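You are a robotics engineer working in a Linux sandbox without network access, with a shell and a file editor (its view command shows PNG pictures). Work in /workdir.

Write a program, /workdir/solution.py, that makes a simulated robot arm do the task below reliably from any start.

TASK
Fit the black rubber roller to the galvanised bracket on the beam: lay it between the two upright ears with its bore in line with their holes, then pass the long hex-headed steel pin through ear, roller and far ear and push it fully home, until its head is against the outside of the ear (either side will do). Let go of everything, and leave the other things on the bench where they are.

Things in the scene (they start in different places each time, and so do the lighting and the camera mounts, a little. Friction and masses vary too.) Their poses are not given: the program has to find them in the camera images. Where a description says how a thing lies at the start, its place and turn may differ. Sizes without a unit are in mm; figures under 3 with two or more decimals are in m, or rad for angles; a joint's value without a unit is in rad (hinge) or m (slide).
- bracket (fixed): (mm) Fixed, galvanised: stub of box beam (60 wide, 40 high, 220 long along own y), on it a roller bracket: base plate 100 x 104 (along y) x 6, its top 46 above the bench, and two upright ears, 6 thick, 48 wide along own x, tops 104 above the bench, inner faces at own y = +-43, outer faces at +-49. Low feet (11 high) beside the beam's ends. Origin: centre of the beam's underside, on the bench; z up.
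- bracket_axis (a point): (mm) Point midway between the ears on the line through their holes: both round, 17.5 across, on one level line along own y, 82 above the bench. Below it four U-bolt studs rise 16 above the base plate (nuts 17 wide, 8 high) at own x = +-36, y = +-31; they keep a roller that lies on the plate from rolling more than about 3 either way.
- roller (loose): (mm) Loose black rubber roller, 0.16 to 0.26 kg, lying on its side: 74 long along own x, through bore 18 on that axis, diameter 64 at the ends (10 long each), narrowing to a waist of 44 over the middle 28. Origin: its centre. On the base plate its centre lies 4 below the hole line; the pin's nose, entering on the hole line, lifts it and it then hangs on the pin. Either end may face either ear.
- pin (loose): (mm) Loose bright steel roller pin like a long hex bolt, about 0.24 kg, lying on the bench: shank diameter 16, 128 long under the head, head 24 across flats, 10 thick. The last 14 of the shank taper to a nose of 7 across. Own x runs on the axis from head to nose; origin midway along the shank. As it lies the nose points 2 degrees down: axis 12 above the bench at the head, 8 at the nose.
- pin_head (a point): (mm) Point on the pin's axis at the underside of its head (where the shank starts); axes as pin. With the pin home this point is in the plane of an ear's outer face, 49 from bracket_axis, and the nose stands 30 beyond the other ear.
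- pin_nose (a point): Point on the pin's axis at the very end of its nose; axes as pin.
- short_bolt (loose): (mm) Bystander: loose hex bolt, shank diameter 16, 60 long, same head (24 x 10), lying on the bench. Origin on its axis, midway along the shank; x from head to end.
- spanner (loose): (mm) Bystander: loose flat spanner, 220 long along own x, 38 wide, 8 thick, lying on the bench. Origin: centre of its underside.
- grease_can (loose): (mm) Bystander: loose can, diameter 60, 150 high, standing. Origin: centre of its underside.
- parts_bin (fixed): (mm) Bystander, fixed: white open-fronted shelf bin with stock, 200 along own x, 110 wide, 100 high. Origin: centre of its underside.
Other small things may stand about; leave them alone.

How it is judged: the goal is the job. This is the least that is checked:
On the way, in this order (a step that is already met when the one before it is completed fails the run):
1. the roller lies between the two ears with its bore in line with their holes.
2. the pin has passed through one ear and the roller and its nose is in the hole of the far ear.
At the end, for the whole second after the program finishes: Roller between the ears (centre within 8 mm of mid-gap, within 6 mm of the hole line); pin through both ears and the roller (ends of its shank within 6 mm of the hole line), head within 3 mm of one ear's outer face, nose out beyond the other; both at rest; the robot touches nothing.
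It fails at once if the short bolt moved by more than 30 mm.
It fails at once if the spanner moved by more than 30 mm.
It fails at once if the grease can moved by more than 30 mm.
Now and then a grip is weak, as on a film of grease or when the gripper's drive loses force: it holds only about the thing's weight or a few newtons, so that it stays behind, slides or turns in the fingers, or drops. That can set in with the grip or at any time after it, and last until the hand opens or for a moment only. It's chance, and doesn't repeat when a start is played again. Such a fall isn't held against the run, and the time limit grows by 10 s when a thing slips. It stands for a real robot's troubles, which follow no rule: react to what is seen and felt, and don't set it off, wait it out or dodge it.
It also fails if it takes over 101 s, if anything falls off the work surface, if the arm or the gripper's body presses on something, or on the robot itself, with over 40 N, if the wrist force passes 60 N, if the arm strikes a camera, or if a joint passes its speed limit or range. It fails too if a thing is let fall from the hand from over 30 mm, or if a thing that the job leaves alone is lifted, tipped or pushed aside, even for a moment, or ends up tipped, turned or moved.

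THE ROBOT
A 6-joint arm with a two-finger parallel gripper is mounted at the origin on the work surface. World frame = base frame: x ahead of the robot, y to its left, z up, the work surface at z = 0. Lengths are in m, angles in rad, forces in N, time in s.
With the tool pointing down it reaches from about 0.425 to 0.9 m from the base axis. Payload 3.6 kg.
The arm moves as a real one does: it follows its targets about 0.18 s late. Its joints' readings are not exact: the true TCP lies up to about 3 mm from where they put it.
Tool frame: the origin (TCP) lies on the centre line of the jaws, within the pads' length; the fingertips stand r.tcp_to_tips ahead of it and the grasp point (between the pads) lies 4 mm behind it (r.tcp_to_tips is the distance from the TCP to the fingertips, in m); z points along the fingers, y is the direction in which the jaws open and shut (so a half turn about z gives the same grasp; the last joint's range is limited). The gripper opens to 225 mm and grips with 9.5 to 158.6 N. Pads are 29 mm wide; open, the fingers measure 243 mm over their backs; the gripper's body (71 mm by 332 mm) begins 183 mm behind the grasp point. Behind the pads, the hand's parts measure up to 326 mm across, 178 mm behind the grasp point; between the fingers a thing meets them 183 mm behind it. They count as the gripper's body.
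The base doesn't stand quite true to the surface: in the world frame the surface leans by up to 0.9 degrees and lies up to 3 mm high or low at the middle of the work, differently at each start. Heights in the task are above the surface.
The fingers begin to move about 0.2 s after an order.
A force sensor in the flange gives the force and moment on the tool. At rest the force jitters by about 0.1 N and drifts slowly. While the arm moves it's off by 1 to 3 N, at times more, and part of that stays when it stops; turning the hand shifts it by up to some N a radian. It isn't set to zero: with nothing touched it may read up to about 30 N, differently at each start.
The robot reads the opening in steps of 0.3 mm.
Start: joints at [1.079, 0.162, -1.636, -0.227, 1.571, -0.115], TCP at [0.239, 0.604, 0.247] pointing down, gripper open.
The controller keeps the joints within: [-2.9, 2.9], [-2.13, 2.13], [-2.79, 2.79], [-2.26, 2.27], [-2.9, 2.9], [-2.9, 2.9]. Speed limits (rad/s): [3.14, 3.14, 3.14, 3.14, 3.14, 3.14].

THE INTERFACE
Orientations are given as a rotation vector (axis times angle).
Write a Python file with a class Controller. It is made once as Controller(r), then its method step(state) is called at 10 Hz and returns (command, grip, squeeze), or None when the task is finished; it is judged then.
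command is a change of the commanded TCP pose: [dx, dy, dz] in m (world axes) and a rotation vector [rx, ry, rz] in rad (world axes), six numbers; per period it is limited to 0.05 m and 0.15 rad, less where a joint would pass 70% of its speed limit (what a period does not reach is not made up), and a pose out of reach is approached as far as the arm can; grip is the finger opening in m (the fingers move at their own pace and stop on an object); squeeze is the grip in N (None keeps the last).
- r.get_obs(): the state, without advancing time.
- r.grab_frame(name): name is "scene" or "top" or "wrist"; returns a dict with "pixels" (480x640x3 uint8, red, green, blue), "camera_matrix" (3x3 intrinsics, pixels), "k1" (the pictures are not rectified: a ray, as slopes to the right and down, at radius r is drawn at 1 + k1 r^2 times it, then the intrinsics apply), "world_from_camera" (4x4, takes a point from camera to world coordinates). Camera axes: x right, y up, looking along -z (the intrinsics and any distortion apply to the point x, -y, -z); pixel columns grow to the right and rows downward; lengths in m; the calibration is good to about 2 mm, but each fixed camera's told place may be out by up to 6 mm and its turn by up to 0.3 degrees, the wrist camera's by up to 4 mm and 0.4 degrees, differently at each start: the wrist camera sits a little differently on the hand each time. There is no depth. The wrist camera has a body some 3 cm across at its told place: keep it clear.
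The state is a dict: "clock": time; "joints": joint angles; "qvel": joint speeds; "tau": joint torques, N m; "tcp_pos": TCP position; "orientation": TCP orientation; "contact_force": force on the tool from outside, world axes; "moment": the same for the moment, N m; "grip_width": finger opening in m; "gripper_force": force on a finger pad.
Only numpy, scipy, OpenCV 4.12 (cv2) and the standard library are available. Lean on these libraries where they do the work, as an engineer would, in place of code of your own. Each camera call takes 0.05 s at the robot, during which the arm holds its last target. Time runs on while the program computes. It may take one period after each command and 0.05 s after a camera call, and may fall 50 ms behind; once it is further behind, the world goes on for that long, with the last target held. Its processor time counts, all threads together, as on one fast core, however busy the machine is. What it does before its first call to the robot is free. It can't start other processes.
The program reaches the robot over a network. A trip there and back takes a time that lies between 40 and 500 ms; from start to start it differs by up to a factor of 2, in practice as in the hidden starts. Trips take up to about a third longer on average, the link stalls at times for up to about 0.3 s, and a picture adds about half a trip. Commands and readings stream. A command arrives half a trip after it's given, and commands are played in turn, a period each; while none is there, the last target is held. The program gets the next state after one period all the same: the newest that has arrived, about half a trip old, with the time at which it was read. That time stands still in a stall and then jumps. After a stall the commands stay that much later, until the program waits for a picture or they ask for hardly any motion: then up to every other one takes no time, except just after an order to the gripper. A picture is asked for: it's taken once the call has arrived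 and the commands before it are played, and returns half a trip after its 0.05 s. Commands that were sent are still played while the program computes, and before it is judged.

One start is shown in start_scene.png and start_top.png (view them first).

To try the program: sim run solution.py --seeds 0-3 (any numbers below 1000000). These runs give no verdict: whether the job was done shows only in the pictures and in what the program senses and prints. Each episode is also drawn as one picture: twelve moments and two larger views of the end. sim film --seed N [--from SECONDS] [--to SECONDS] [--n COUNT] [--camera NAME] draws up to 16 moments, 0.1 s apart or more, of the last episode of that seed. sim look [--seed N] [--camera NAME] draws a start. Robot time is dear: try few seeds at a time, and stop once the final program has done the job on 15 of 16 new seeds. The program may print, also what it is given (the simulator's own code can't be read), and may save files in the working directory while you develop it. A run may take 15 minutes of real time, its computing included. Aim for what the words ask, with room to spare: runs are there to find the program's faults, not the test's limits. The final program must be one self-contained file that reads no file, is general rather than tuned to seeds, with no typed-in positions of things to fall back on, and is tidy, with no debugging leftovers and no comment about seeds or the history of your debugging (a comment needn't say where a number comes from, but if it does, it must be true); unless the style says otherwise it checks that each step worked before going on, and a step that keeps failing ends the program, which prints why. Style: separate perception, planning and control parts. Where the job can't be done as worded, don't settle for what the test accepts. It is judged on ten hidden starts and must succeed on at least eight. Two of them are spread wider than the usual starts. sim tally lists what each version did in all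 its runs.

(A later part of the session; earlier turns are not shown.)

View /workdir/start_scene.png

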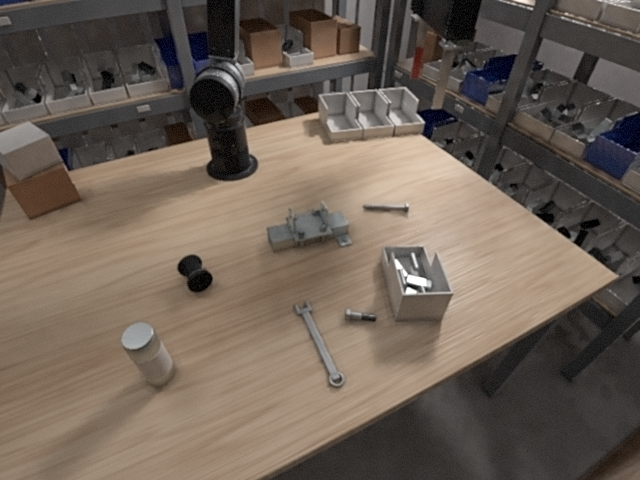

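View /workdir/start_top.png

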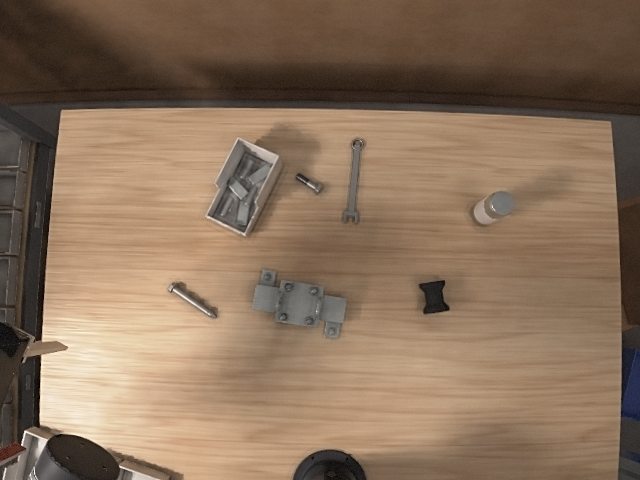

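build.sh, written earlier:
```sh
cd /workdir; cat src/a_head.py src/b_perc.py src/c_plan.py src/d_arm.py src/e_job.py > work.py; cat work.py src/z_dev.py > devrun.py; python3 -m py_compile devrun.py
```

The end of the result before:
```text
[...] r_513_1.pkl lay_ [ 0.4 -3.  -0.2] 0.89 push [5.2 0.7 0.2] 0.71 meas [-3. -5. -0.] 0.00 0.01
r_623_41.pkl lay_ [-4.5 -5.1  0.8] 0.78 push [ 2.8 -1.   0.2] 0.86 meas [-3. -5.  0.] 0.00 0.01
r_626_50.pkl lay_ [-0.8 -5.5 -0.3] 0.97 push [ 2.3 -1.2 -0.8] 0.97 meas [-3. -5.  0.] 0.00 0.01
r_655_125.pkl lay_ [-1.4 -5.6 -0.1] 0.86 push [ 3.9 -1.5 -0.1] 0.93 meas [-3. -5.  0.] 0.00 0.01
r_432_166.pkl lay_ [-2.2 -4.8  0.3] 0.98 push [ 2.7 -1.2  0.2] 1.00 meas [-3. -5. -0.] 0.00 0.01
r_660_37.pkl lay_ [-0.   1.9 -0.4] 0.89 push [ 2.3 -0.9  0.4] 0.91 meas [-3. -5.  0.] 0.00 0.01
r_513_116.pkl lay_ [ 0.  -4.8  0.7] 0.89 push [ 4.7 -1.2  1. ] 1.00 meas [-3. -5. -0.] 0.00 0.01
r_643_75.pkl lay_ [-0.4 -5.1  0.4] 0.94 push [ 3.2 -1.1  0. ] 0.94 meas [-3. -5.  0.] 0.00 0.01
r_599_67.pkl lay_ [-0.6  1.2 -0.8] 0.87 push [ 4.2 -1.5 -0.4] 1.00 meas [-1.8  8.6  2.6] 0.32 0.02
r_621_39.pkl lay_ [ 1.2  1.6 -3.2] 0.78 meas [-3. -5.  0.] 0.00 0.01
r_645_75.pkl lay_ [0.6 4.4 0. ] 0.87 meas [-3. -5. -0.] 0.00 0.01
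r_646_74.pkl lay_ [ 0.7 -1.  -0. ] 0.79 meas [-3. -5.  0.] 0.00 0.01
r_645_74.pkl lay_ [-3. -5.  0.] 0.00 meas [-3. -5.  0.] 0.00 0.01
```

```bash
cd /workdir && sed -i 's/signal > 1.35 \* darkest + 12/signal > 1.15 * darkest + 7/' src/b_perc.py && sh build.sh && python3 - <<'E'
s=open('t10.py').read()
s=s.replace("        if k==0:","""        ins=np.array(list(product(np.arange(-30,31,3),np.arange(-15,16,3),[15])))*MM; ou=np.array(list(product(np.arange(-12,13,3),[-46,-42,-38,-34,34,38,42,46],[-32])))*MM
        li=lightness(v.rgb); a=sample(li,v.project(transform(r.pose,ins))[None]); b=sample(li,v.project(transform(seat,ou))[None]); out+=['d %.2f'%(np.percentile(a,80)/np.percentile(b,75))]
        if k==0:""")
open('t10.py','w').write(s)
E
python3 t10.py $(ls -t data/r_*) | tail -n +5; python3 t9.py | grep roller; python3 t7.py pics/top_*.png | grep -c NONE
```

```text
r_572_0.pkl lay_ [-0.9  3.5 -0.9] 0.89 d 0.40 meas [ 3.8 -4.8  5.1] 0.38 d 0.80 0.04
r_470_14.pkl lay_ [ 1.9 -4.5 -0.2] 0.92 d 0.26 push [ 4.8 -2.3 -0.2] 0.94 d 0.36 meas [-3. -5. -0.] 0.00 d 0.93 0.01
r_571_10.pkl lay_ [-0.7  2.   0.2] 0.98 d 0.24 push [ 3.4 -0.9 -0. ] 1.00 d 0.28 meas [ 7.   2.6 -3.5] 0.39 d 0.86 0.03
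r_537_24.pkl lay_ [-0.9  3.5 -0.1] 0.86 d 0.32 push [ 3.8  0.2 -0.2] 0.92 d 0.35 meas [-3.6  0.6 -0.7] 0.53 d 0.75 0.05
r_537_25.pkl lay_ [-1.1  3.2 -0. ] 0.92 d 0.32 push [ 3.5  0.1 -0.1] 0.97 d 0.35 meas [-5.1  0.6 -1.3] 0.52 d 0.76 0.06
r_538_25.pkl lay_ [-1.3  2.2 -0.2] 0.94 d 0.32 meas [-4.7 -0.6 -1.4] 0.57 d 0.76 0.05
r_474_3.pkl lay_ [ 1.3 -4.3  0.3] 0.94 d 0.35 push [ 2.2 -1.1  0.1] 0.94 d 0.36 meas [2.5 0.2 1.5] 0.43 d 0.75 0.05
r_474_4.pkl lay_ [ 1.5 -4.3  0.1] 0.86 d 0.35 push [ 0.2 -0.3  0.1] 0.75 d 0.37 meas [4.2 0.3 0. ] 0.43 d 0.75 0.05
r_578_1.pkl lay_ [-0.6 -4.8  0.3] 0.91 d 0.29 push [ 4.7 -1.2 -1.3] 0.98 d 0.34 meas [-7.3  7.4 -0.2] 0.22 d 0.82 0.02
r_557_132.pkl lay_ [-0.7  2.2 -0.2] 0.95 d 0.42 push [ 2.5 -0.8  0.2] 0.94 d 0.44 meas [-3. -5. -0.] 0.00 d 1.01 0.01
r_447_76.pkl lay_ [-0.7 -5.1 -0.4] 0.97 d 0.32 meas [-3. -5.  0.] 0.00 d 1.09 0.02
r_617_68.pkl lay_ [-3.5  2.8 -0. ] 0.83 d 0.31 push [ 3.  -0.1 -0.2] 0.88 d 0.34 meas [ 7.9 -3.8  2.2] 0.40 d 0.75 0.03
r_629_70.pkl lay_ [-1.3 -4.   0.1] 0.94 d 0.44 push [ 3.5 -0.5 -0. ] 0.91 d 0.57 meas [-3. -5. -0.] 0.00 d 0.93 0.01
r_513_1.pkl lay_ [ 0.3 -3.1 -0.4] 0.92 d 0.40 push [5.2 0.6 0.2] 0.74 d 0.36 meas [ 5.5 -8.1  5.8] 0.21 d 1.00 0.03
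r_623_41.pkl lay_ [-4.3 -5.2  0.6] 0.94 d 0.45 push [ 3.  -1.1  0. ] 0.89 d 0.53 meas [-3. -5.  0.] 0.00 d 0.97 0.01
r_626_50.pkl lay_ [-0.7 -5.5 -0.3] 1.00 d 0.33 push [ 3.  -1.3 -0.1] 0.95 d 0.33 meas [ 9.2  8.  -5.9] 0.33 d 0.96 0.02
r_655_125.pkl lay_ [-1.4 -5.6 -0.1] 0.86 d 0.31 push [ 3.9 -1.5 -0.1] 0.93 d 0.30 meas [-6.1  6.8  1.4] 0.20 d 0.97 0.01
r_432_166.pkl lay_ [-2.2 -4.8  0.3] 1.00 d 0.30 push [ 2.7 -1.2  0.1] 1.00 d 0.32 meas [ 5.4  2.8 -1.5] 0.34 d 0.80 0.06
r_660_37.pkl lay_ [-0.1  1.9 -0.4] 0.92 d 0.38 push [ 2.3 -0.9  0.3] 0.91 d 0.41 meas [ 0.  -9.7 -1.6] 0.25 d 0.98 0.02
r_513_116.pkl lay_ [-0.1 -4.8  0.5] 0.98 d 0.34 push [ 4.7 -1.2  1. ] 1.00 d 0.34 meas [ 1.5 -5.2 -3.8] 0.63 d 0.76 0.04
r_643_75.pkl lay_ [-0.3 -5.1  0.3] 1.00 d 0.43 push [ 3.2 -1.1  0.1] 0.95 d 0.45 meas [-3. -5.  0.] 0.00 d 0.97 0.01
r_599_67.pkl lay_ [-0.7  1.1 -0.8] 0.89 d 0.33 push [ 4.2 -1.5 -0.3] 0.98 d 0.36 meas [-0.7  8.9  2.3] 0.42 d 0.76 0.02
r_621_39.pkl lay_ [ 1.3  1.4 -2.9] 0.78 d 0.32 meas [ 7.7 -6.9  1. ] 0.33 d 0.82 0.02
r_645_75.pkl lay_ [ 0.6  4.4 -0. ] 0.87 d 0.44 meas [-3. -5. -0.] 0.00 d 0.97 0.01
r_646_74.pkl lay_ [ 0.7 -1.1 -0.2] 0.86 d 0.43 meas [-3. -5.  0.] 0.00 d 0.97 0.01
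r_645_74.pkl lay_ [-3. -5.  0.] 0.00 d 0.39 meas [-3. -5.  0.] 0.00 d 0.97 0.01
r_447_76.pkl roller [-0.1 -0. ] -0.0 0.99 pin [-0.1 -0. ] -0.0 0.94
r_470_14.pkl roller [-0. -0.] -0.0 1.00 pin [0.1 0. ] -0.0 0.94
r_474_3.pkl roller [1.  0.1] 0.1 0.99 pin [-0.7 -0. ] 0.0 0.93
r_474_4.pkl roller [0.7 0. ] 0.0 0.99 pin [-0.3  0.2] -0.2 0.96
r_513_1.pkl roller [-0.  0.] 0.0 1.00 pin [-0.1 -0. ] 0.1 0.97
r_537_24.pkl roller [-1.1 -0.1] 0.1 1.00 pin [ 0.2 -0.8] 0.1 0.89
r_537_25.pkl roller [-1.2 -0.1] 0.1 1.00 pin [ 0.  -0.5] 0.2 0.96
r_538_25.pkl roller [-1.2 -0. ] 0.2 1.00 pin [ 0.1 -0.6] -0.1 0.88
r_557_132.pkl roller [-0.  0.] 0.0 1.00 pin [-0.1  0. ] 0.0 0.99
r_571_10.pkl roller [0.2 0. ] 0.1 0.99 pin [-1.1 -0.4] -0.1 0.93
r_572_0.pkl roller [0.3 0.2] -0.0 0.98
r_578_1.pkl roller [ 0. -0.] -0.0 0.99 pin [-0.1 -0. ] -0.1 0.96
r_617_68.pkl roller [0.1 0. ] 0.0 1.00 pin [ 0.  -0.6] 0.0 0.96
r_629_70.pkl roller [-0.1  0. ] 0.1 1.00 pin [ 0.3 -0.1] -0.0 0.95
0
```

```bash
cd /workdir && python3 - <<'E'
p='src/b_perc.py'; s=open(p).read()
a=s[s.index("def roller_near("):s.index("def bench_surface(")]
b='''def roller_near(seat, view):
    """The pose of the roller if it lies near its seat, or None.

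    Shadows on the plate can pass for its edges, so the fit has several starts and must also be dark.
    """
    starts = (seat @ shift(x=x * MM, y=y * MM) for x in (-3, 3) for y in (-5, 0, 5))
    fit = max((fit_outline(ROLLER, rubber_contrast, start, [view], (5 * MM, 5 * MM, 0, 0, 0, 0.05), (5, 3, 2),
                           within=24 * MM) for start in starts), key=lambda fit: fit.support)
    back = transform(fit.pose, np.array(list(product(range(-30, 31, 3), range(-15, 16, 3), [15]))) * MM)
    plate = transform(seat, np.array(list(product(range(-12, 13, 3), (-46, -40, -34, 34, 40, 46), [-32]))) * MM)
    rubber, zinc = (np.percentile(sample(lightness(view.rgb), view.project(p)[None]), 75) for p in (back, plate))
    return fit.pose if fit.support > 0.5 and rubber < 0.7 * zinc else None


'''
s=s.replace(a,b); open(p,'w').write(s)
p='src/e_job.py'; s=open(p).read()
a=s[s.index("        fit = roller_near(seat"):s.index("    # ---- the pin ----")]
b='''        roller = roller_near(seat, (yield from self.look()))
        if roller is None:
            return False
        error = inverse(seat) @ roller
        self.roller_offset = error[1, 3]
        return np.abs(error[:2, 3]).max() < 10 * MM and abs(heading_of(error)) < 0.14

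'''
s=s.replace(a,b); open(p,'w').write(s)
E
sh build.sh; cat > t11.py <<'E'
from work import *
import pickle,glob
res={}
for n in glob.glob('data/r_*'):
    L=pickle.load(open(n,'rb'))
    if L.get('side') is None: continue
    seat=roller_seat(hole_frame(L['places']['bracket'],L['side']))
    for st,t,f,H,w in [x for x in L['frames'] if x[0]=='lay_roller'][:1]+[x for x in L['frames'] if x[0]=='push_head'][-1:]+[x for x in L['frames'] if x[0]=='measure_bracket'][1:2]:
        v=View(f); v.correct(L['E']); v.hide(hand_model(w),H); res.setdefault(st,[]).append(int(roller_near(seat,v) is not None))
print(res)
E
python3 t11.py; sed 's/out\[3\]\[1\],HF\[0\])/out[1][1])/' t7.py > t12.py; python3 t12.py pics/top_*.png | python3 -c "
import sys
m=[]
for l in sys.stdin:
    c=eval(l[l.index('] [')+2:]); r=[s+2*a if s>.55 else 0 for a,s in c]; m.append((round(r[0]-max(r[1:]+[0]),2),l[:11],c))
print(*sorted(m)[:6],sep='\n')"
```

```text
{'lay_roller': [1, 1, 1, 1, 1, 1, 1, 1, 1, 1, 1, 1, 1, 1, 1, 1, 0, 1, 1, 1, 1, 1, 1, 1, 1, 1], 'push_head': [1, 1, 1, 1, 1, 1, 1, 1, 1, 1, 1, 1, 1, 1, 1, 1, 1, 1, 1], 'measure_bracket': [0, 0, 0, 0, 0, 0, 0, 0, 0, 0, 0, 0, 0, 0, 0, 0, 0, 0, 0, 0, 0, 0, 0, 0, 0, 0]}
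(0.71, 'top_130.png', [(0.67, 1.0), (0.52, 0.59), (0.43, 0.39), (0.42, 0.3)])
(0.97, 'top_158.png', [(0.79, 0.99), (0.52, 0.56), (0.44, 0.48)])
(0.99, 'top_103.png', [(0.77, 1.0), (0.49, 0.57), (0.46, 0.19), (0.45, 0.43)])
(1.03, 'top_121.png', [(0.8, 1.0), (0.47, 0.63), (0.42, 0.41)])
(1.04, 'top_112.png', [(0.8, 0.98), (0.52, 0.44), (0.47, 0.6)])
(1.08, 'top_129.png', [(0.84, 1.0), (0.51, 0.58), (0.44, 0.33)])
```

```bash
cd /workdir && cp work.py solution.py && awk 'length>120' solution.py; grep -n -i "dbg\|seed\|debug" solution.py; sed -n '/^# Control: the arm/,$p' solution.py
```

```text
# Control: the arm
# ======================================================================================

OPENING_FORCE = 100.0
LAG = 0.4  # seconds of travel by which a feeling motion may lead the newest reading


class StepFailed(Exception):
    """A step did not have the effect it should; the message says what was seen or felt."""


class Arm:
    """Motions as generators: each sets the target for the coming period, then yields."""

    def __init__(self, robot):
        self.robot = robot
        self.state = robot.get_obs()
        self.target = self.sent = self.measured
        self.opening = self.state["grip_width"]
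        self.squeeze = OPENING_FORCE
        self.held_width = None
        self.forces = [self.state["contact_force"]]

    @property
    def measured(self):
        return pose(self.state["tcp_pos"], self.state["orientation"])

    @property
    def clock(self):
        return self.state["clock"]

    @property
    def resting_force(self):
        return np.mean(self.forces, 0)

    def update(self, state):
        self.state = state
        self.forces = self.forces[-2:] + [state["contact_force"]]

    def command(self):
        change = np.r_[self.target[:3, 3] - self.sent[:3, 3], rotvec_of(self.target @ inverse(self.sent))]
        self.sent = self.target
        return change, self.opening, self.squeeze

    def tick(self):
        yield
        if self.held_width is not None and self.state["grip_width"] < self.held_width:
            self.held_width = None
            raise StepFailed("the part fell from the fingers")

    def follow(self, path):
        for self.target in path:
            yield from self.tick()

    def move(self, goal, speed=0.3):
        yield from self.follow(straight_path(self.target, goal, speed))

    def rise(self, height):
        if self.target[2, 3] < height - 5 * MM:
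            yield from self.move(at_height(self.target, height))

    def swing(self, goal):
        yield from self.follow(swing_path(self.target, goal, 0.45 if self.held_width is None else 0.35))

    def settle(self):
        """Wait until the arm has played its commands and stands still."""
        start = self.clock
        while self.clock < start + 2.0:
            before, read_at = self.state["tcp_pos"], self.clock
            yield from self.tick()
            arrived = np.linalg.norm(self.state["tcp_pos"] - self.target[:3, 3]) < 2.5 * MM
            still = np.linalg.norm(self.state["tcp_pos"] - before) < 0.25 * MM and self.clock > read_at + 0.05
            if still and self.clock > start + (0.35 if arrived else 1.0):
                return

    def photograph(self, camera="wrist"):
        """A picture from rest. Later motions count from where the arm then really is."""
        yield from self.settle()
        frame = self.robot.grab_frame(camera)
        self.update(self.robot.get_obs())
        self.target = self.sent = self.measured
        return frame

    def preset(self, opening):
        """Start the fingers towards an opening."""
        self.held_width = None
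        self.opening = opening

    def open(self, opening):
        """Open and wait. The force that frees wedged pads comes on only once they have stopped pressing."""
        self.preset(opening)
        start = self.clock
        for periods in count():
            if self.state["grip_width"] > opening - 3 * MM:
                return
            if self.clock > start + 3.0:
                raise StepFailed("the fingers did not open")
            if periods == 3:
                self.squeeze = OPENING_FORCE
            yield from self.tick()

    def close(self, squeeze):
        """Shut the fingers; returns the opening at which they stopped."""
        self.opening, self.squeeze = 0.0, squeeze
        start, first = self.clock, self.state["grip_width"]
        while self.clock < start + 2.5:
            before, read_at = self.state["grip_width"], self.clock
            yield from self.tick()
            width = self.state["grip_width"]
            if width < first - 1 * MM and self.clock > read_at + 0.05 and before - width < 0.5 * MM:
                break
        return self.state["grip_width"]

    def grip(self, least, most, squeeze):
        """Close on a part whose width is known to lie between two limits."""
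        found = yield from self.close(squeeze)
        if not least < found < most:
            raise StepFailed(f"the fingers closed to {found / MM:.1f} mm")
        self.held_width = least

    @property
    def grip_is_weak(self):
        return self.state["gripper_force"] < 0.6 * self.squeeze

    def feel(self, direction, distance, speed_at, threshold):
        """Advance until something resists: the hand's pose at that moment, or None if nothing did.

        The target never runs far ahead of the newest reading, which bounds the force however late
        the readings are. speed_at gives the speed for a distance covered.
        """
        zero = self.resting_force
        start = self.target
        advance, gained, gained_at = 0.0, 0.0, self.clock
        while True:
            progress = (self.state["tcp_pos"] - start[:3, 3]) @ direction
            if progress > gained + 0.3 * MM:
                gained, gained_at = progress, self.clock
            if (zero - self.state["contact_force"]) @ direction > threshold or self.clock > gained_at + 2.0:
                self.target = moved(start, progress * direction)
                return self.measured
            speed = speed_at(advance)
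            if advance == distance and progress > distance - max(1 * MM, speed * LAG):
                return None
            lead = speed * (LAG + max(0.0, self.clock - gained_at - 0.3) * (gained > 0))
            advance = max(advance, min(advance + speed * PERIOD, max(progress, 0) + lead, distance))
            self.target = moved(start, advance * direction)
            yield from self.tick()

    def slide_in(self, axes, distance, speed_at, zero):
        """Advance from rest along the first of three axes, giving way to forces sideways and up or down.

        Returns how far the hand got before it was blocked; speed_at gives the speed for a progress,
        and zero is what the force sensor reads when nothing is touched.
        """
        start, origin = self.target, self.state["tcp_pos"]
        offset = np.zeros(3)
        read_at, gained, gained_at = self.clock, 0.0, self.clock
        while True:
            progress = (self.state["tcp_pos"] - origin) @ axes[:, 0]
            force = (self.state["contact_force"] - zero) @ axes
            if progress > gained + 0.5 * MM:
                gained, gained_at = progress, self.clock
            if offset[0] == distance and progress > distance - 2 * MM:
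                yield from self.settle()
                return (self.state["tcp_pos"] - origin) @ axes[:, 0]
            if self.clock > gained_at + 2.0 or np.linalg.norm([min(force[0], 0), *force[1:]]) > 28:
                break
            if self.clock > read_at:
                read_at = self.clock
                excess = force[1:] - np.clip(force[1:], (-2, -3), (2, 0.7))  # a load on the pin pulls it down
                offset[1:] += np.clip(excess * 0.025 * MM, -0.4 * MM, 0.4 * MM)
                strain = max(np.linalg.norm(force[1:]) / 12, -force[0] / 20)
                speed = speed_at(offset[0])
                step = speed * PERIOD * np.clip(2 * (1 - strain), -0.3, 1)
                lead = speed * (LAG + np.clip(self.clock - gained_at - 0.6, 0, 0.3))
                offset[0] = min(offset[0] + step, max(offset[0], progress + lead), distance)
            self.target = moved(start, axes @ offset)
            yield from self.tick()
        offset[0] = min(offset[0], progress)
        self.target = moved(start, axes @ offset)
        return progress


# ======================================================================================
# Control: the job
# ======================================================================================

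ATTEMPTS = 4
ROLLER_OPENING = 62 * MM
ROLLER_RELEASE = 74 * MM
PIN_OPENING = 34 * MM
PIN_RELEASE = 44 * MM
ROLLER_SQUEEZE = 40.0
PIN_SQUEEZE = 70.0
REGRIP_SQUEEZE = 50.0  # lighter, so that a pin that binds in the ear turns in the pads
NOSE_STIFFNESS = 2.5 / MM  # of the held pin's nose, up and down


class GaveUp(Exception):
    """The job cannot go on; the message says why."""


class Job:
    """The sequence: survey, measure the bracket, lay in the roller, thread the pin, push it home."""

    def __init__(self, robot):
        self.robot = robot
        self.arm = Arm(robot)
        self.camera = WristCamera()
        self.parking = self.arm.target
        self.places = {}  # the last known pose of each part, by name
        self.clutter = self.bench = self.side = None
        self.roller_offset = 0.0  # of the seated roller, sideways from the hole line
        self.pin_in_hand = self.pin_source = None

    @property
    def hole(self):
        return hole_frame(self.places["bracket"], self.side)

    def run(self):
        try:
            self.survey()
            yield from self.persist("measure the bracket", self.measure_bracket)
            yield from self.persist("lay in the roller", self.fit_roller)
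            yield from self.persist("fit the pin", self.fit_pin)
            yield from self.withdraw()
            print("Done: the pin is home through both ears and the roller.")
        except (GaveUp, StepFailed) as reason:
            print(f"Stopped: {reason}.")

    def persist(self, what, step):
        for attempt in range(ATTEMPTS):
            try:
                return (yield from step(attempt))
            except StepFailed as reason:
                print(f"Attempt {attempt + 1} to {what} failed at {self.arm.clock:.1f} s: {reason}.")
        raise GaveUp(f"could not {what} in {ATTEMPTS} attempts")

    # ---- finding things ----

    def survey(self):
        top = View(self.robot.grab_frame("top"))
        oblique = View(self.robot.grab_frame("scene"))
        top.hide(hand_model(self.arm.opening)[:2], self.arm.measured, 3)
        for part in (BRACKET_PART, ROLLER_PART, SPANNER_PART, PIN_PART):
            place = search(part, top)
            if place is not None:
                self.places[part.name] = place
                top.hide(part.model, place, 3)
            elif part is not SPANNER_PART:
                raise GaveUp(f"the top camera shows no {part.name}")
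        self.clutter = Clutter(top, oblique)
        pin = self.places["pin"]
        self.side = choose_side(self.places["bracket"], self.pin_grasp(pin), pin, self.clutter)

    def look(self):
        arm = self.arm
        frame = yield from arm.photograph()
        opening = arm.state["grip_width"]
        pads_in_view = arm.held_width is None and opening > 30 * MM and abs(opening - arm.opening) < 1 * MM
        return self.camera.view(frame, arm.measured, opening, pads_in_view)

    def search_in(self, view, part, centre, radius):
        """Search for a loose part, leaving out the things that could be taken for the pin."""
        hidden = view.hidden.copy()
        if part is PIN_PART:
            for other in (BRACKET_PART, SPANNER_PART):
                if other.name in self.places:
                    view.hide(other.model, self.places[other.name], 3)
        place = search(part, view, centre, radius)
        view.hidden = hidden
        return place

    def find_again(self, part):
        """Look for a part that has got away: under the hand first, then over the whole bench."""
        arm = self.arm
        yield from arm.open(ROLLER_OPENING)
        yield from arm.rise(0.25)
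        place = self.search_in((yield from self.look()), part, arm.target[:2, 3], 0.3)
        if place is None:
            yield from arm.swing(self.parking)
            top = View((yield from arm.photograph("top")))
            top.hide(hand_model(arm.opening)[:2], arm.measured, 3)
            place = self.search_in(top, part, (0.0, 0.0), 0.95)
        if place is None:
            raise StepFailed(f"no {part.name} is to be seen lying on the bench")
        self.places[part.name] = place

    def locate(self, part, grasp_for, opening, clearance):
        """Go down over a lying part, measuring it and the bench under it from two heights."""
        arm = self.arm
        arm.preset(ROLLER_OPENING)
        yield from arm.rise(CARRY_HEIGHT)
        place = self.places[part.name]
        for _ in range(3):
            yield from arm.swing(at_height(grasp_for(place), CARRY_HEIGHT))
            high = yield from self.look()
            place = self.search_in(high, part, place[:2, 3], 0.12)
            if place is None:
                raise StepFailed(f"the {part.name} is not where it was")
            place = refine(part, laid_on(self.bench, part, place), [high], (4, 2)).pose
            change = inverse(arm.target) @ at_height(grasp_for(place), CARRY_HEIGHT)
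            if np.linalg.norm(change[:3, 3]) < 25 * MM and np.linalg.norm(rotvec_of(change)) < 0.2:
                break
        else:
            raise StepFailed(f"the {part.name} does not lie still")
        arm.preset(opening)
        yield from arm.move(moved(grasp_for(place), clearance * UP))
        low = yield from self.look()
        self.camera.update([high])
        surface = bench_surface([high, low], (place @ inverse(part.lying))[:3, 3])
        fit = refine(part, laid_on(surface, part, place), [high], (4, 2, 2))
        if fit.support < 0.5:
            raise StepFailed(f"the {part.name}'s outline does not fit the picture")
        self.places[part.name] = fit.pose
        return low

    def measure_bracket(self, attempt):
        arm = self.arm
        arm.preset(ROLLER_OPENING)
        guess = self.places["bracket"]
        over = least_twisted(hand_down(guess[:3, 3], heading_of(self.hole))) @ shift(x=-(45 + 10 * attempt) * MM)
        yield from arm.swing(at_height(over, 0.25))
        high = yield from self.look()
        yield from arm.move(at_height(over, 0.13))
        low = yield from self.look()
        self.camera.update([high])
        self.bench = bench_surface([high, low], np.r_[guess[:2, 3], 0])
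        guess = refine(BRACKET_PART, laid_on(self.bench, BRACKET_PART, guess), [high], (20, 10, 4)).pose
        fit = fit_outline(BRACKET, zinc_contrast, guess, [high, low], (0.005, 0.005, 0.2 * MM, 0, 0, 0.05), (4, 2, 2))
        if fit.support < 0.65:
            raise StepFailed("the bracket's outline does not fit the pictures")
        self.places["bracket"] = fit.pose

    # ---- the roller ----

    def fit_roller(self, attempt):
        if attempt == 0 or not (yield from self.recover_roller()):
            yield from self.pick_roller()
            yield from self.lay_roller()
            if not (yield from self.roller_is_seated()):
                raise StepFailed("the roller does not lie between the ears")

    def recover_roller(self):
        """After a failure: True if the roller has ended up in its seat, else find it."""
        if np.linalg.norm(self.arm.target[:2, 3] - self.places["bracket"][:2, 3]) < 0.05:
            yield from self.arm.open(ROLLER_RELEASE)
            if (yield from self.roller_is_seated(centred=True)):
                return True
        yield from self.find_again(ROLLER_PART)
        return False

    def pick_roller(self):
        arm = self.arm
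        view = yield from self.locate(ROLLER_PART, roller_grasp, ROLLER_OPENING, 60 * MM)
        now = refine(ROLLER_PART, self.places["roller"], [view], (6, 3, 2))
        if now.support < 0.5 or np.linalg.norm(now.pose[:3, 3] - self.places["roller"][:3, 3]) > 4 * MM:
            raise StepFailed("the roller does not lie still")
        yield from arm.move(roller_grasp(now.pose), 0.15)
        yield from arm.settle()
        yield from arm.grip(ROLLER_WAIST - 3 * MM, ROLLER_WAIST + 13 * MM, ROLLER_SQUEEZE)
        yield from arm.rise(ROLLER_CARRY_HEIGHT)

    def lay_roller(self):
        """Lower the roller until it is felt to land, which also tells the bracket's true height."""
        arm = self.arm
        seat = roller_seat(self.hole)
        hand = least_twisted(seat @ shift(z=-ROLLER_GRASP_DEPTH) @ turn(x=np.pi))
        yield from arm.swing(at_height(hand, ROLLER_CARRY_HEIGHT))
        yield from arm.move(hand @ shift(z=-11 * MM), 0.15)
        yield from arm.settle()
        landed = yield from arm.feel(-UP, 18 * MM, lambda gone: 5 * MM if gone < 5 * MM else 2.6 * MM, 2.5)
        if landed is not None:
            early = np.clip(landed[2, 3] - hand[2, 3], -6 * MM, 6 * MM)
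            self.places["bracket"] = moved(self.places["bracket"], early * UP)
        yield from arm.open(ROLLER_RELEASE)

    def roller_is_seated(self, centred=False):
        """Rise and look at the seat, either from where the hand is or with it in the middle of the picture."""
        arm = self.arm
        seat = roller_seat(self.hole)
        yield from arm.rise(0.14)
        if centred:
            yield from arm.move(at_height(self.upright_hand(EAR_OUTER, 0) @ shift(x=-30 * MM), arm.target[2, 3]))
        roller = roller_near(seat, (yield from self.look()))
        if roller is None:
            return False
        error = inverse(seat) @ roller
        self.roller_offset = error[1, 3]
        return np.abs(error[:2, 3]).max() < 10 * MM and abs(heading_of(error)) < 0.14

    # ---- the pin ----

    def fit_pin(self, attempt):
        if self.arm.held_width is not None:
            yield from self.lay_pin_back()
        elif attempt:
            yield from self.find_again(PIN_PART)
        yield from self.pick_pin()
        yield from self.bring_pin()
        yield from self.gauge_nose()
        yield from self.enter()
        yield from self.drive_pin_home()

    def lay_pin_back(self):
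        """Put a pin that has turned in the fingers down where it came from."""
        arm = self.arm
        if np.linalg.norm(arm.target[:3, 3] - self.pin_source[:3, 3]) > 40 * MM:
            path = laying_path(self.pin_source, self.places["pin"][:3, 0] * (1, 1, 0))
            yield from arm.rise(HANGING_PIN_HEIGHT)
            yield from arm.swing(at_height(path[0], HANGING_PIN_HEIGHT))
            yield from arm.move(path[0])
            yield from arm.follow(path)
            yield from arm.settle()
        yield from arm.open(ROLLER_OPENING)

    def pin_grasp(self, pin):
        return pin_grasp(pin, self.robot.tcp_to_tips)

    def hand_for(self, pin):
        return pin @ inverse(self.pin_in_hand)

    @property
    def watched_end(self):
        """Where along the held pin the end lies that points to the camera's side of the hand."""
        return NOSE_X if self.pin_in_hand[0, 0] > 0 else TAIL_X

    def check_held_pin(self):
        """Make sure that the pin has not slid or turned in the fingers by more than the gauging can mend."""
        view = yield from self.look()
        offset = pin_end_offset(view, self.arm.measured @ self.pin_in_hand, self.watched_end, 8 * MM, 15 * MM)
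        if offset is None or not -3.5 * MM < offset < 4.5 * MM:
            raise StepFailed("the pin has shifted in the fingers")
        if self.arm.grip_is_weak:
            raise StepFailed("the grip on the pin is weak")

    def pick_pin(self):
        arm = self.arm
        view = yield from self.locate(PIN_PART, self.pin_grasp, PIN_OPENING, 38 * MM)
        pin = self.places["pin"]
        offset = pin_end_offset(view, pin, TAIL_X, 4 * MM, 8 * MM)
        if offset is not None:
            pin = pin @ shift(x=-offset)
        self.pin_source = turned_like(self.pin_grasp(pin), arm.target)
        yield from arm.move(self.pin_source, 0.08)
        yield from arm.settle()
        self.pin_in_hand = inverse(self.pin_source) @ pin
        yield from arm.grip(SHANK_DIAMETER - 3 * MM, SHANK_DIAMETER + 2 * MM, PIN_SQUEEZE)
        yield from arm.move(moved(self.pin_source, TRIAL_LIFT * UP), 0.1)
        yield from self.check_held_pin()

    def bring_pin(self):
        arm = self.arm
        yield from arm.rise(CARRY_HEIGHT)
        if self.watched_end == TAIL_X:
            yield from arm.swing(at_height(self.hand_for(pin_at(self.hole, HOME)), CARRY_HEIGHT))
            yield from self.remeasure_bracket()
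        spot = inspection_spot(self.hole, self.watched_end, self.clutter)
        yield from arm.swing(at_height(self.hand_for(spot), CARRY_HEIGHT))
        yield from self.check_held_pin()

    def remeasure_bracket(self):
        """Place the bracket anew with the hand turned as it will be for threading, so that errors cancel."""
        view = yield from self.look()
        view.hide(PIN, self.arm.measured @ self.pin_in_hand, 3)
        fit = fit_outline(BRACKET, zinc_contrast, self.places["bracket"], [view],
                          (3 * MM, 3 * MM, 0, 0, 0, 0.003), (8, 4, 2, 2))
        if fit.support > 0.6:
            self.places["bracket"] = fit.pose

    def gauge_nose(self):
        """Touch the beam with the nose: a small error is in the pin's height, the rest in its pitch."""
        arm = self.arm
        toe = shift(x=NOSE_X - TAPER_LENGTH, z=-SHANK_DIAMETER / 2)
        beam = self.hole @ shift(x=STANDOFF - TAPER_LENGTH, z=BEAM_TOP - HOLE_HEIGHT)
        touching = beam @ turn(y=PIN_LYING_PITCH) @ inverse(toe)
        hover = moved(self.hand_for(touching), 4.5 * MM * UP)
        free = arm.resting_force
        yield from arm.move(at_height(hover, CARRY_HEIGHT))
        yield from arm.move(hover, 0.2)
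        yield from arm.settle()
        for _ in range(3):
            if (arm.resting_force - free)[2] < 2.5:
                break
            yield from arm.move(moved(arm.target, 7 * MM * UP), 0.05)
            yield from arm.settle()
        if self.watched_end == NOSE_X:
            yield from self.remeasure_bracket()
        threshold = 1.8
        touched = yield from arm.feel(-UP, arm.target[2, 3] - hover[2, 3] + 11 * MM, lambda gone: 4 * MM, threshold)
        if touched is None:
            raise StepFailed("the pin's nose did not touch the beam")
        error = (inverse(beam) @ touched @ self.pin_in_hand @ toe)[2, 3] + threshold / NOSE_STIFFNESS
        lift = np.clip(error, -3 * MM, 3 * MM)
        pitch = (error - lift) / (toe[0, 3] - PIN_GRASP_X)
        self.pin_in_hand = self.pin_in_hand @ pose((PIN_GRASP_X, 0, -lift), (0, pitch, 0)) @ shift(x=-PIN_GRASP_X)

    def advance_pin(self, depth, zero, aim=(0.0, 0.0)):
        """Feed the held pin in from a depth until the fingers are at the ear; returns the depth reached.

        aim: how far the pin starts beside and above the hole line, which it closes in on as it goes.
        """
        distance = FULL_GRIP_DEPTH - depth
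        axes = self.hole @ turn(y=aim[1] / distance, z=-aim[0] / distance)
        gone = yield from self.arm.slide_in(axes[:3, :3], distance, lambda gone: feed_speed(depth + gone), zero)
        return depth + gone

    def draw_pin_back(self, depth, distance, zero):
        """Draw the held pin back from a depth; returns the depth reached."""
        backwards = (self.hole @ turn(z=np.pi))[:3, :3]
        return depth - (yield from self.arm.slide_in(backwards, distance, lambda gone: 20 * MM, zero))

    def work_pin_in(self, depth, zero, aim=(0.0, 0.0)):
        """Feed the pin in; if it binds, ease it back, change its pitch and feed it again."""
        arm = self.arm
        depth = yield from self.advance_pin(depth, zero, aim)
        for _ in range(3):
            if not THROUGH_ROLLER_FACE + 10 * MM < depth < FULL_GRIP_DEPTH - 3 * MM:
                break
            print(f"The pin binds {depth / MM:.0f} mm in; easing it back.")
            tilt = pitched(self.hole, freeing_pitch(depth))
            depth = yield from self.draw_pin_back(depth, 8 * MM, zero)
            self.pin_in_hand = inverse(tilt @ arm.target) @ arm.target @ self.pin_in_hand
            yield from arm.follow(path_in(arm.target, tilt @ arm.target, 0.5))
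            depth = yield from self.advance_pin(depth, zero)
        return depth

    def enter(self):
        """Thread the pin, its nose aimed a little towards the bore, which lies low and may lie aside."""
        arm = self.arm
        towards_bore = np.array([np.clip(0.4 * self.roller_offset, -1.5 * MM, 1.5 * MM), -0.7 * MM])
        for nudge in np.array([(0, 0), (0, -2), (2.5, 0), (-2.5, 0), (0, 3)]) * MM:
            aim = towards_bore + nudge
            yield from arm.move(self.hand_for(pin_at(self.hole @ shift(0, *aim), STANDOFF)), 0.1)
            yield from arm.settle()
            zero = arm.resting_force
            depth = yield from self.work_pin_in(STANDOFF, zero, aim)
            if depth > SAFE_DEPTH:
                return
            print(f"The pin was blocked {depth / MM:.0f} mm in; drawing it out.")
            if (yield from self.draw_pin_back(depth, max(depth - STANDOFF, 3 * MM), zero)) > 0:
                raise GaveUp("the pin is stuck in the bracket")
        raise StepFailed("the pin would not enter")

    def upright_hand(self, x, z):
        """The hand square to the bracket, at a place in the hole's frame, turned as it is now."""
        return turned_like(self.hole @ shift(x=x, z=z) @ turn(x=np.pi), self.arm.target)

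    def push_head(self, depth):
        """Let go, shut the fingers behind the head and push it; returns the depth at which the pin stopped."""
        arm = self.arm
        for allowance in np.array([5, 50, 100]) * MM:
            yield from arm.open(PIN_RELEASE)
            start = depth - allowance
            drop = PUSH_DROP if start > SAFE_DEPTH else DEEP_PUSH_DROP
            yield from arm.move(self.upright_hand(start - PUSHER_BEHIND_NOSE, -drop), 0.15)
            yield from arm.settle()
            if (yield from arm.close(PIN_SQUEEZE)) < 3 * MM:
                break
            print("The pin is further out than the hand put it.")
        else:
            raise GaveUp("the fingers cannot get behind the pin's head")
        stop = yield from arm.feel(self.hole[:3, 0], HOME + 8 * MM - start, lambda gone: feed_speed(start + gone), 10)
        yield from arm.move(moved(arm.target, -8 * MM * self.hole[:3, 0]), 0.06)
        return None if stop is None else (inverse(self.hole) @ stop)[0, 3] + PUSHER_BEHIND_NOSE

    def regrip_pin(self, depth):
        """Take hold of a pin that sticks part way in, level it about the near hole and feed it on."""
        arm = self.arm
        askew = pitched(self.hole, loose_pitch(depth))
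        for forward in (1 * MM, 6 * MM):  # of the usual grasp, to miss the head
            yield from arm.open(PIN_RELEASE)
            hand = self.upright_hand(depth - NOSE_X + PIN_GRASP_X + forward, -2 * MM)
            yield from arm.move(askew @ hand, 0.1)
            yield from arm.settle()
            zero = arm.resting_force
            width = yield from arm.close(REGRIP_SQUEEZE)
            if width < SHANK_DIAMETER + 2 * MM:
                break
        else:
            raise GaveUp("the fingers cannot take hold of the pin in the bracket")
        if width < SHANK_DIAMETER - 3 * MM:
            raise StepFailed("the pin is not in the bracket")
        yield from arm.follow(path_in(arm.target, moved(hand, -4 * MM * self.hole[:3, 0]), 1.5))
        depth += forward - 4 * MM
        if depth < BALANCE_DEPTH:  # the drooping pin has levered the roller up; let it down again
            depth = yield from self.draw_pin_back(depth, max(depth - TAPER_LENGTH, 3 * MM), zero)
        yield from arm.settle()
        return (yield from self.work_pin_in(depth, zero)) - forward

    def drive_pin_home(self):
        pin = inverse(self.hole) @ self.arm.measured @ self.pin_in_hand
        self.places["bracket"] = moved(self.places["bracket"], pin[1, 3] * self.hole[:3, 1])
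        depth = pin[0, 3] + NOSE_X
        for _ in range(ATTEMPTS):
            depth = yield from self.push_head(depth)
            if depth is None or depth > HOME + 5 * MM:
                raise StepFailed("the pin is not in the bracket")
            if depth > HOME - 2.5 * MM:
                return
            print(f"The pin stopped {(HOME - depth) / MM:.0f} mm short of home.")
            if depth < FULL_GRIP_DEPTH - 2 * MM:
                depth = yield from self.regrip_pin(depth)
        raise GaveUp("the pin will not go home")

    def withdraw(self):
        arm = self.arm
        yield from arm.move(moved(arm.target, -6 * MM * self.hole[:3, 0]), 0.08)
        arm.preset(ROLLER_RELEASE)
        if not (yield from self.roller_is_seated(centred=True)):
            raise GaveUp("the roller is not seen on the pin")


class Controller:
    def __init__(self, r):
        self.job = Job(r)
        self.steps = self.job.run()

    def step(self, state):
        self.job.arm.update(state)
        try:
            next(self.steps)
        except StopIteration:
            return None
        return self.job.arm.command()
```

```bash
cd /workdir && sim run solution.py --seeds 61 | grep -v drawn; sim run solution.py --seeds 70-73 | grep -v "printed:"
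```

```text
seed 61: ran (71.22 s, 1.65 s of it while the program computed)
  peaks (forces smoothed over 0.04 s; joint_speed as a share of its limit): {'wrist_N': 24.74, 'joint_speed': 0.54}
  printed:
    Done: the pin is home through both ears and the roller.
1 run
seed 70: ran (64.78 s, 1.87 s of it while the program computed)
  peaks (forces smoothed over 0.04 s; joint_speed as a share of its limit): {'wrist_N': 37.12, 'joint_speed': 0.35}
    Done: the pin is home through both ears and the roller.
seed 71: ran (72.33 s, 1.72 s of it while the program computed)
  peaks (forces smoothed over 0.04 s; joint_speed as a share of its limit): {'wrist_N': 18.1, 'joint_speed': 0.42}
    Done: the pin is home through both ears and the roller.
seed 72: ran (65.74 s, 1.74 s of it while the program computed)
  peaks (forces smoothed over 0.04 s; joint_speed as a share of its limit): {'wrist_N': 16.9, 'joint_speed': 0.27}
    Done: the pin is home through both ears and the roller.
seed 73: ran (70.54 s, 1.84 s of it while the program computed)
  peaks (forces smoothed over 0.04 s; joint_speed as a share of its limit): {'wrist_N': 22.52, 'joint_speed': 0.49}
    Done: the pin is home through both ears and the roller.
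seed 70 drawn, picture: /workdir/pics/film_81_70.png
seed 71 drawn, picture: /workdir/pics/film_81_71.png
seed 72 drawn, picture: /workdir/pics/film_81_72.png
seed 73 drawn, picture: /workdir/pics/film_81_73.png
4 run
```

```bash
cd /workdir && sim run solution.py --seeds 74-77 | grep -v "printed:"
```

```text
seed 74: ran (88.24 s, 1.72 s of it while the program computed)
  peaks (forces smoothed over 0.04 s; joint_speed as a share of its limit): {'wrist_N': 22.08, 'joint_speed': 0.59}
    The pin was blocked 0 mm in; drawing it out.
    The pin binds 58 mm in; easing it back.
    Done: the pin is home through both ears and the roller.
seed 75: ran (68.67 s, 1.78 s of it while the program computed)
  peaks (forces smoothed over 0.04 s; joint_speed as a share of its limit): {'wrist_N': 20.3, 'joint_speed': 0.5}
    Done: the pin is home through both ears and the roller.
seed 76: ran (71.1 s, 1.72 s of it while the program computed)
  peaks (forces smoothed over 0.04 s; joint_speed as a share of its limit): {'wrist_N': 16.66, 'joint_speed': 0.34}
    Done: the pin is home through both ears and the roller.
seed 77: ran (70.89 s, 1.72 s of it while the program computed)
  peaks (forces smoothed over 0.04 s; joint_speed as a share of its limit): {'wrist_N': 17.53, 'joint_speed': 0.49}
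    Done: the pin is home through both ears and the roller.
seed 74 drawn, picture: /workdir/pics/film_85_74.png
seed 75 drawn, picture: /workdir/pics/film_85_75.png
seed 76 drawn, picture: /workdir/pics/film_85_76.png
seed 77 drawn, picture: /workdir/pics/film_85_77.png
4 run
```

```bash
cd /workdir && sim run solution.py --seeds 78-81 | grep -v "printed:"
```

```text
seed 78: ran (67.82 s, 1.84 s of it while the program computed)
  peaks (forces smoothed over 0.04 s; joint_speed as a share of its limit): {'wrist_N': 18.9, 'joint_speed': 0.52}
    Done: the pin is home through both ears and the roller.
seed 79: ran (79.74 s, 2.08 s of it while the program computed)
  peaks (forces smoothed over 0.04 s; joint_speed as a share of its limit): {'wrist_N': 17.77, 'joint_speed': 0.52}
    Attempt 1 to fit the pin failed at 37.1 s: the pin has shifted in the fingers.
    Done: the pin is home through both ears and the roller.
seed 80: ran (69.2 s, 1.72 s of it while the program computed)
  peaks (forces smoothed over 0.04 s; joint_speed as a share of its limit): {'wrist_N': 18.96, 'joint_speed': 0.55}
    Done: the pin is home through both ears and the roller.
seed 81: ran (67.08 s, 1.57 s of it while the program computed)
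  peaks (forces smoothed over 0.04 s; joint_speed as a share of its limit): {'wrist_N': 15.49, 'joint_speed': 0.6}
    Done: the pin is home through both ears and the roller.
seed 78 drawn, picture: /workdir/pics/film_89_78.png
seed 79 drawn, picture: /workdir/pics/film_89_79.png
seed 80 drawn, picture: /workdir/pics/film_89_80.png
seed 81 drawn, picture: /workdir/pics/film_89_81.png
4 run
```

```bash
cd /workdir && sim run solution.py --seeds 82-85 | grep -v "printed:"; python3 ends.py pics/film_81_7[0-3].png pics/film_85_7[4-7].png pics/film_89_7[89].png pics/film_89_8[01].png pics/film_93_8[2-5].png; sim tally | tail -1
```

View /workdir/m.png

```text
seed 82: ran (70.47 s, 1.75 s of it while the program computed)
  peaks (forces smoothed over 0.04 s; joint_speed as a share of its limit): {'wrist_N': 21.78, 'joint_speed': 0.22}
    Done: the pin is home through both ears and the roller.
seed 83: ran (66.69 s, 1.56 s of it while the program computed)
  peaks (forces smoothed over 0.04 s; joint_speed as a share of its limit): {'wrist_N': 19.72, 'joint_speed': 0.57}
    Done: the pin is home through both ears and the roller.
seed 84: ran (66.9 s, 1.68 s of it while the program computed)
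  peaks (forces smoothed over 0.04 s; joint_speed as a share of its limit): {'wrist_N': 15.62, 'joint_speed': 0.49}
    Done: the pin is home through both ears and the roller.
seed 85: ran (70.53 s, 1.62 s of it while the program computed)
  peaks (forces smoothed over 0.04 s; joint_speed as a share of its limit): {'wrist_N': 18.7, 'joint_speed': 0.5}
    Done: the pin is home through both ears and the roller.
seed 82 drawn, picture: /workdir/pics/film_93_82.png
seed 83 drawn, picture: /workdir/pics/film_93_83.png
seed 84 drawn, picture: /workdir/pics/film_93_84.png
seed 85 drawn, picture: /workdir/pics/film_93_85.png
4 run
version 33, solution.py as it stands: 17 runs, on seeds 61,70-85; peak wrist force 37 N, highest fall 2 mm, largest shift of a thing to be left alone 0 mm
```

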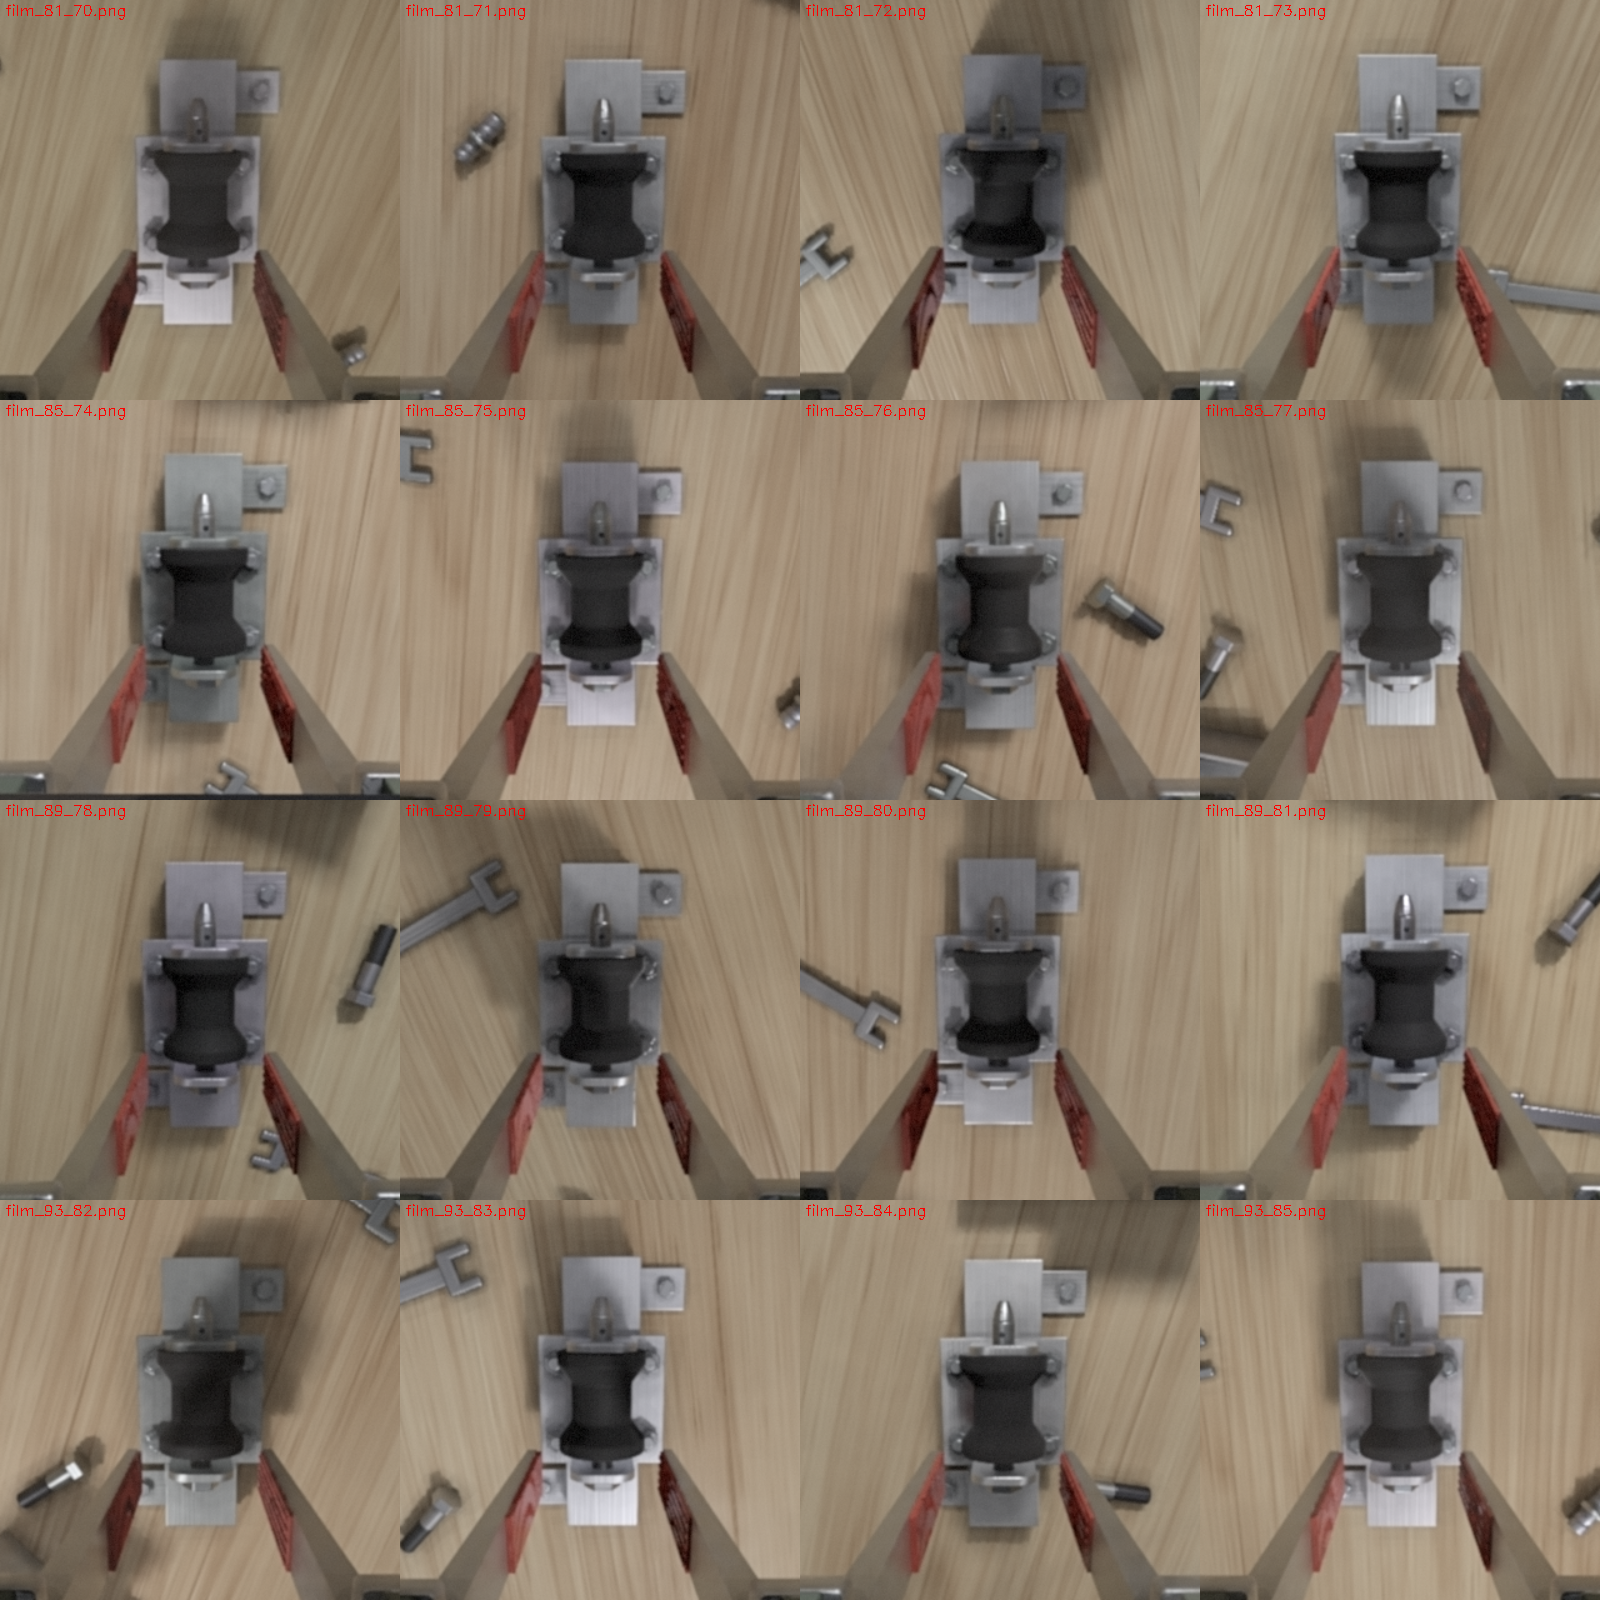

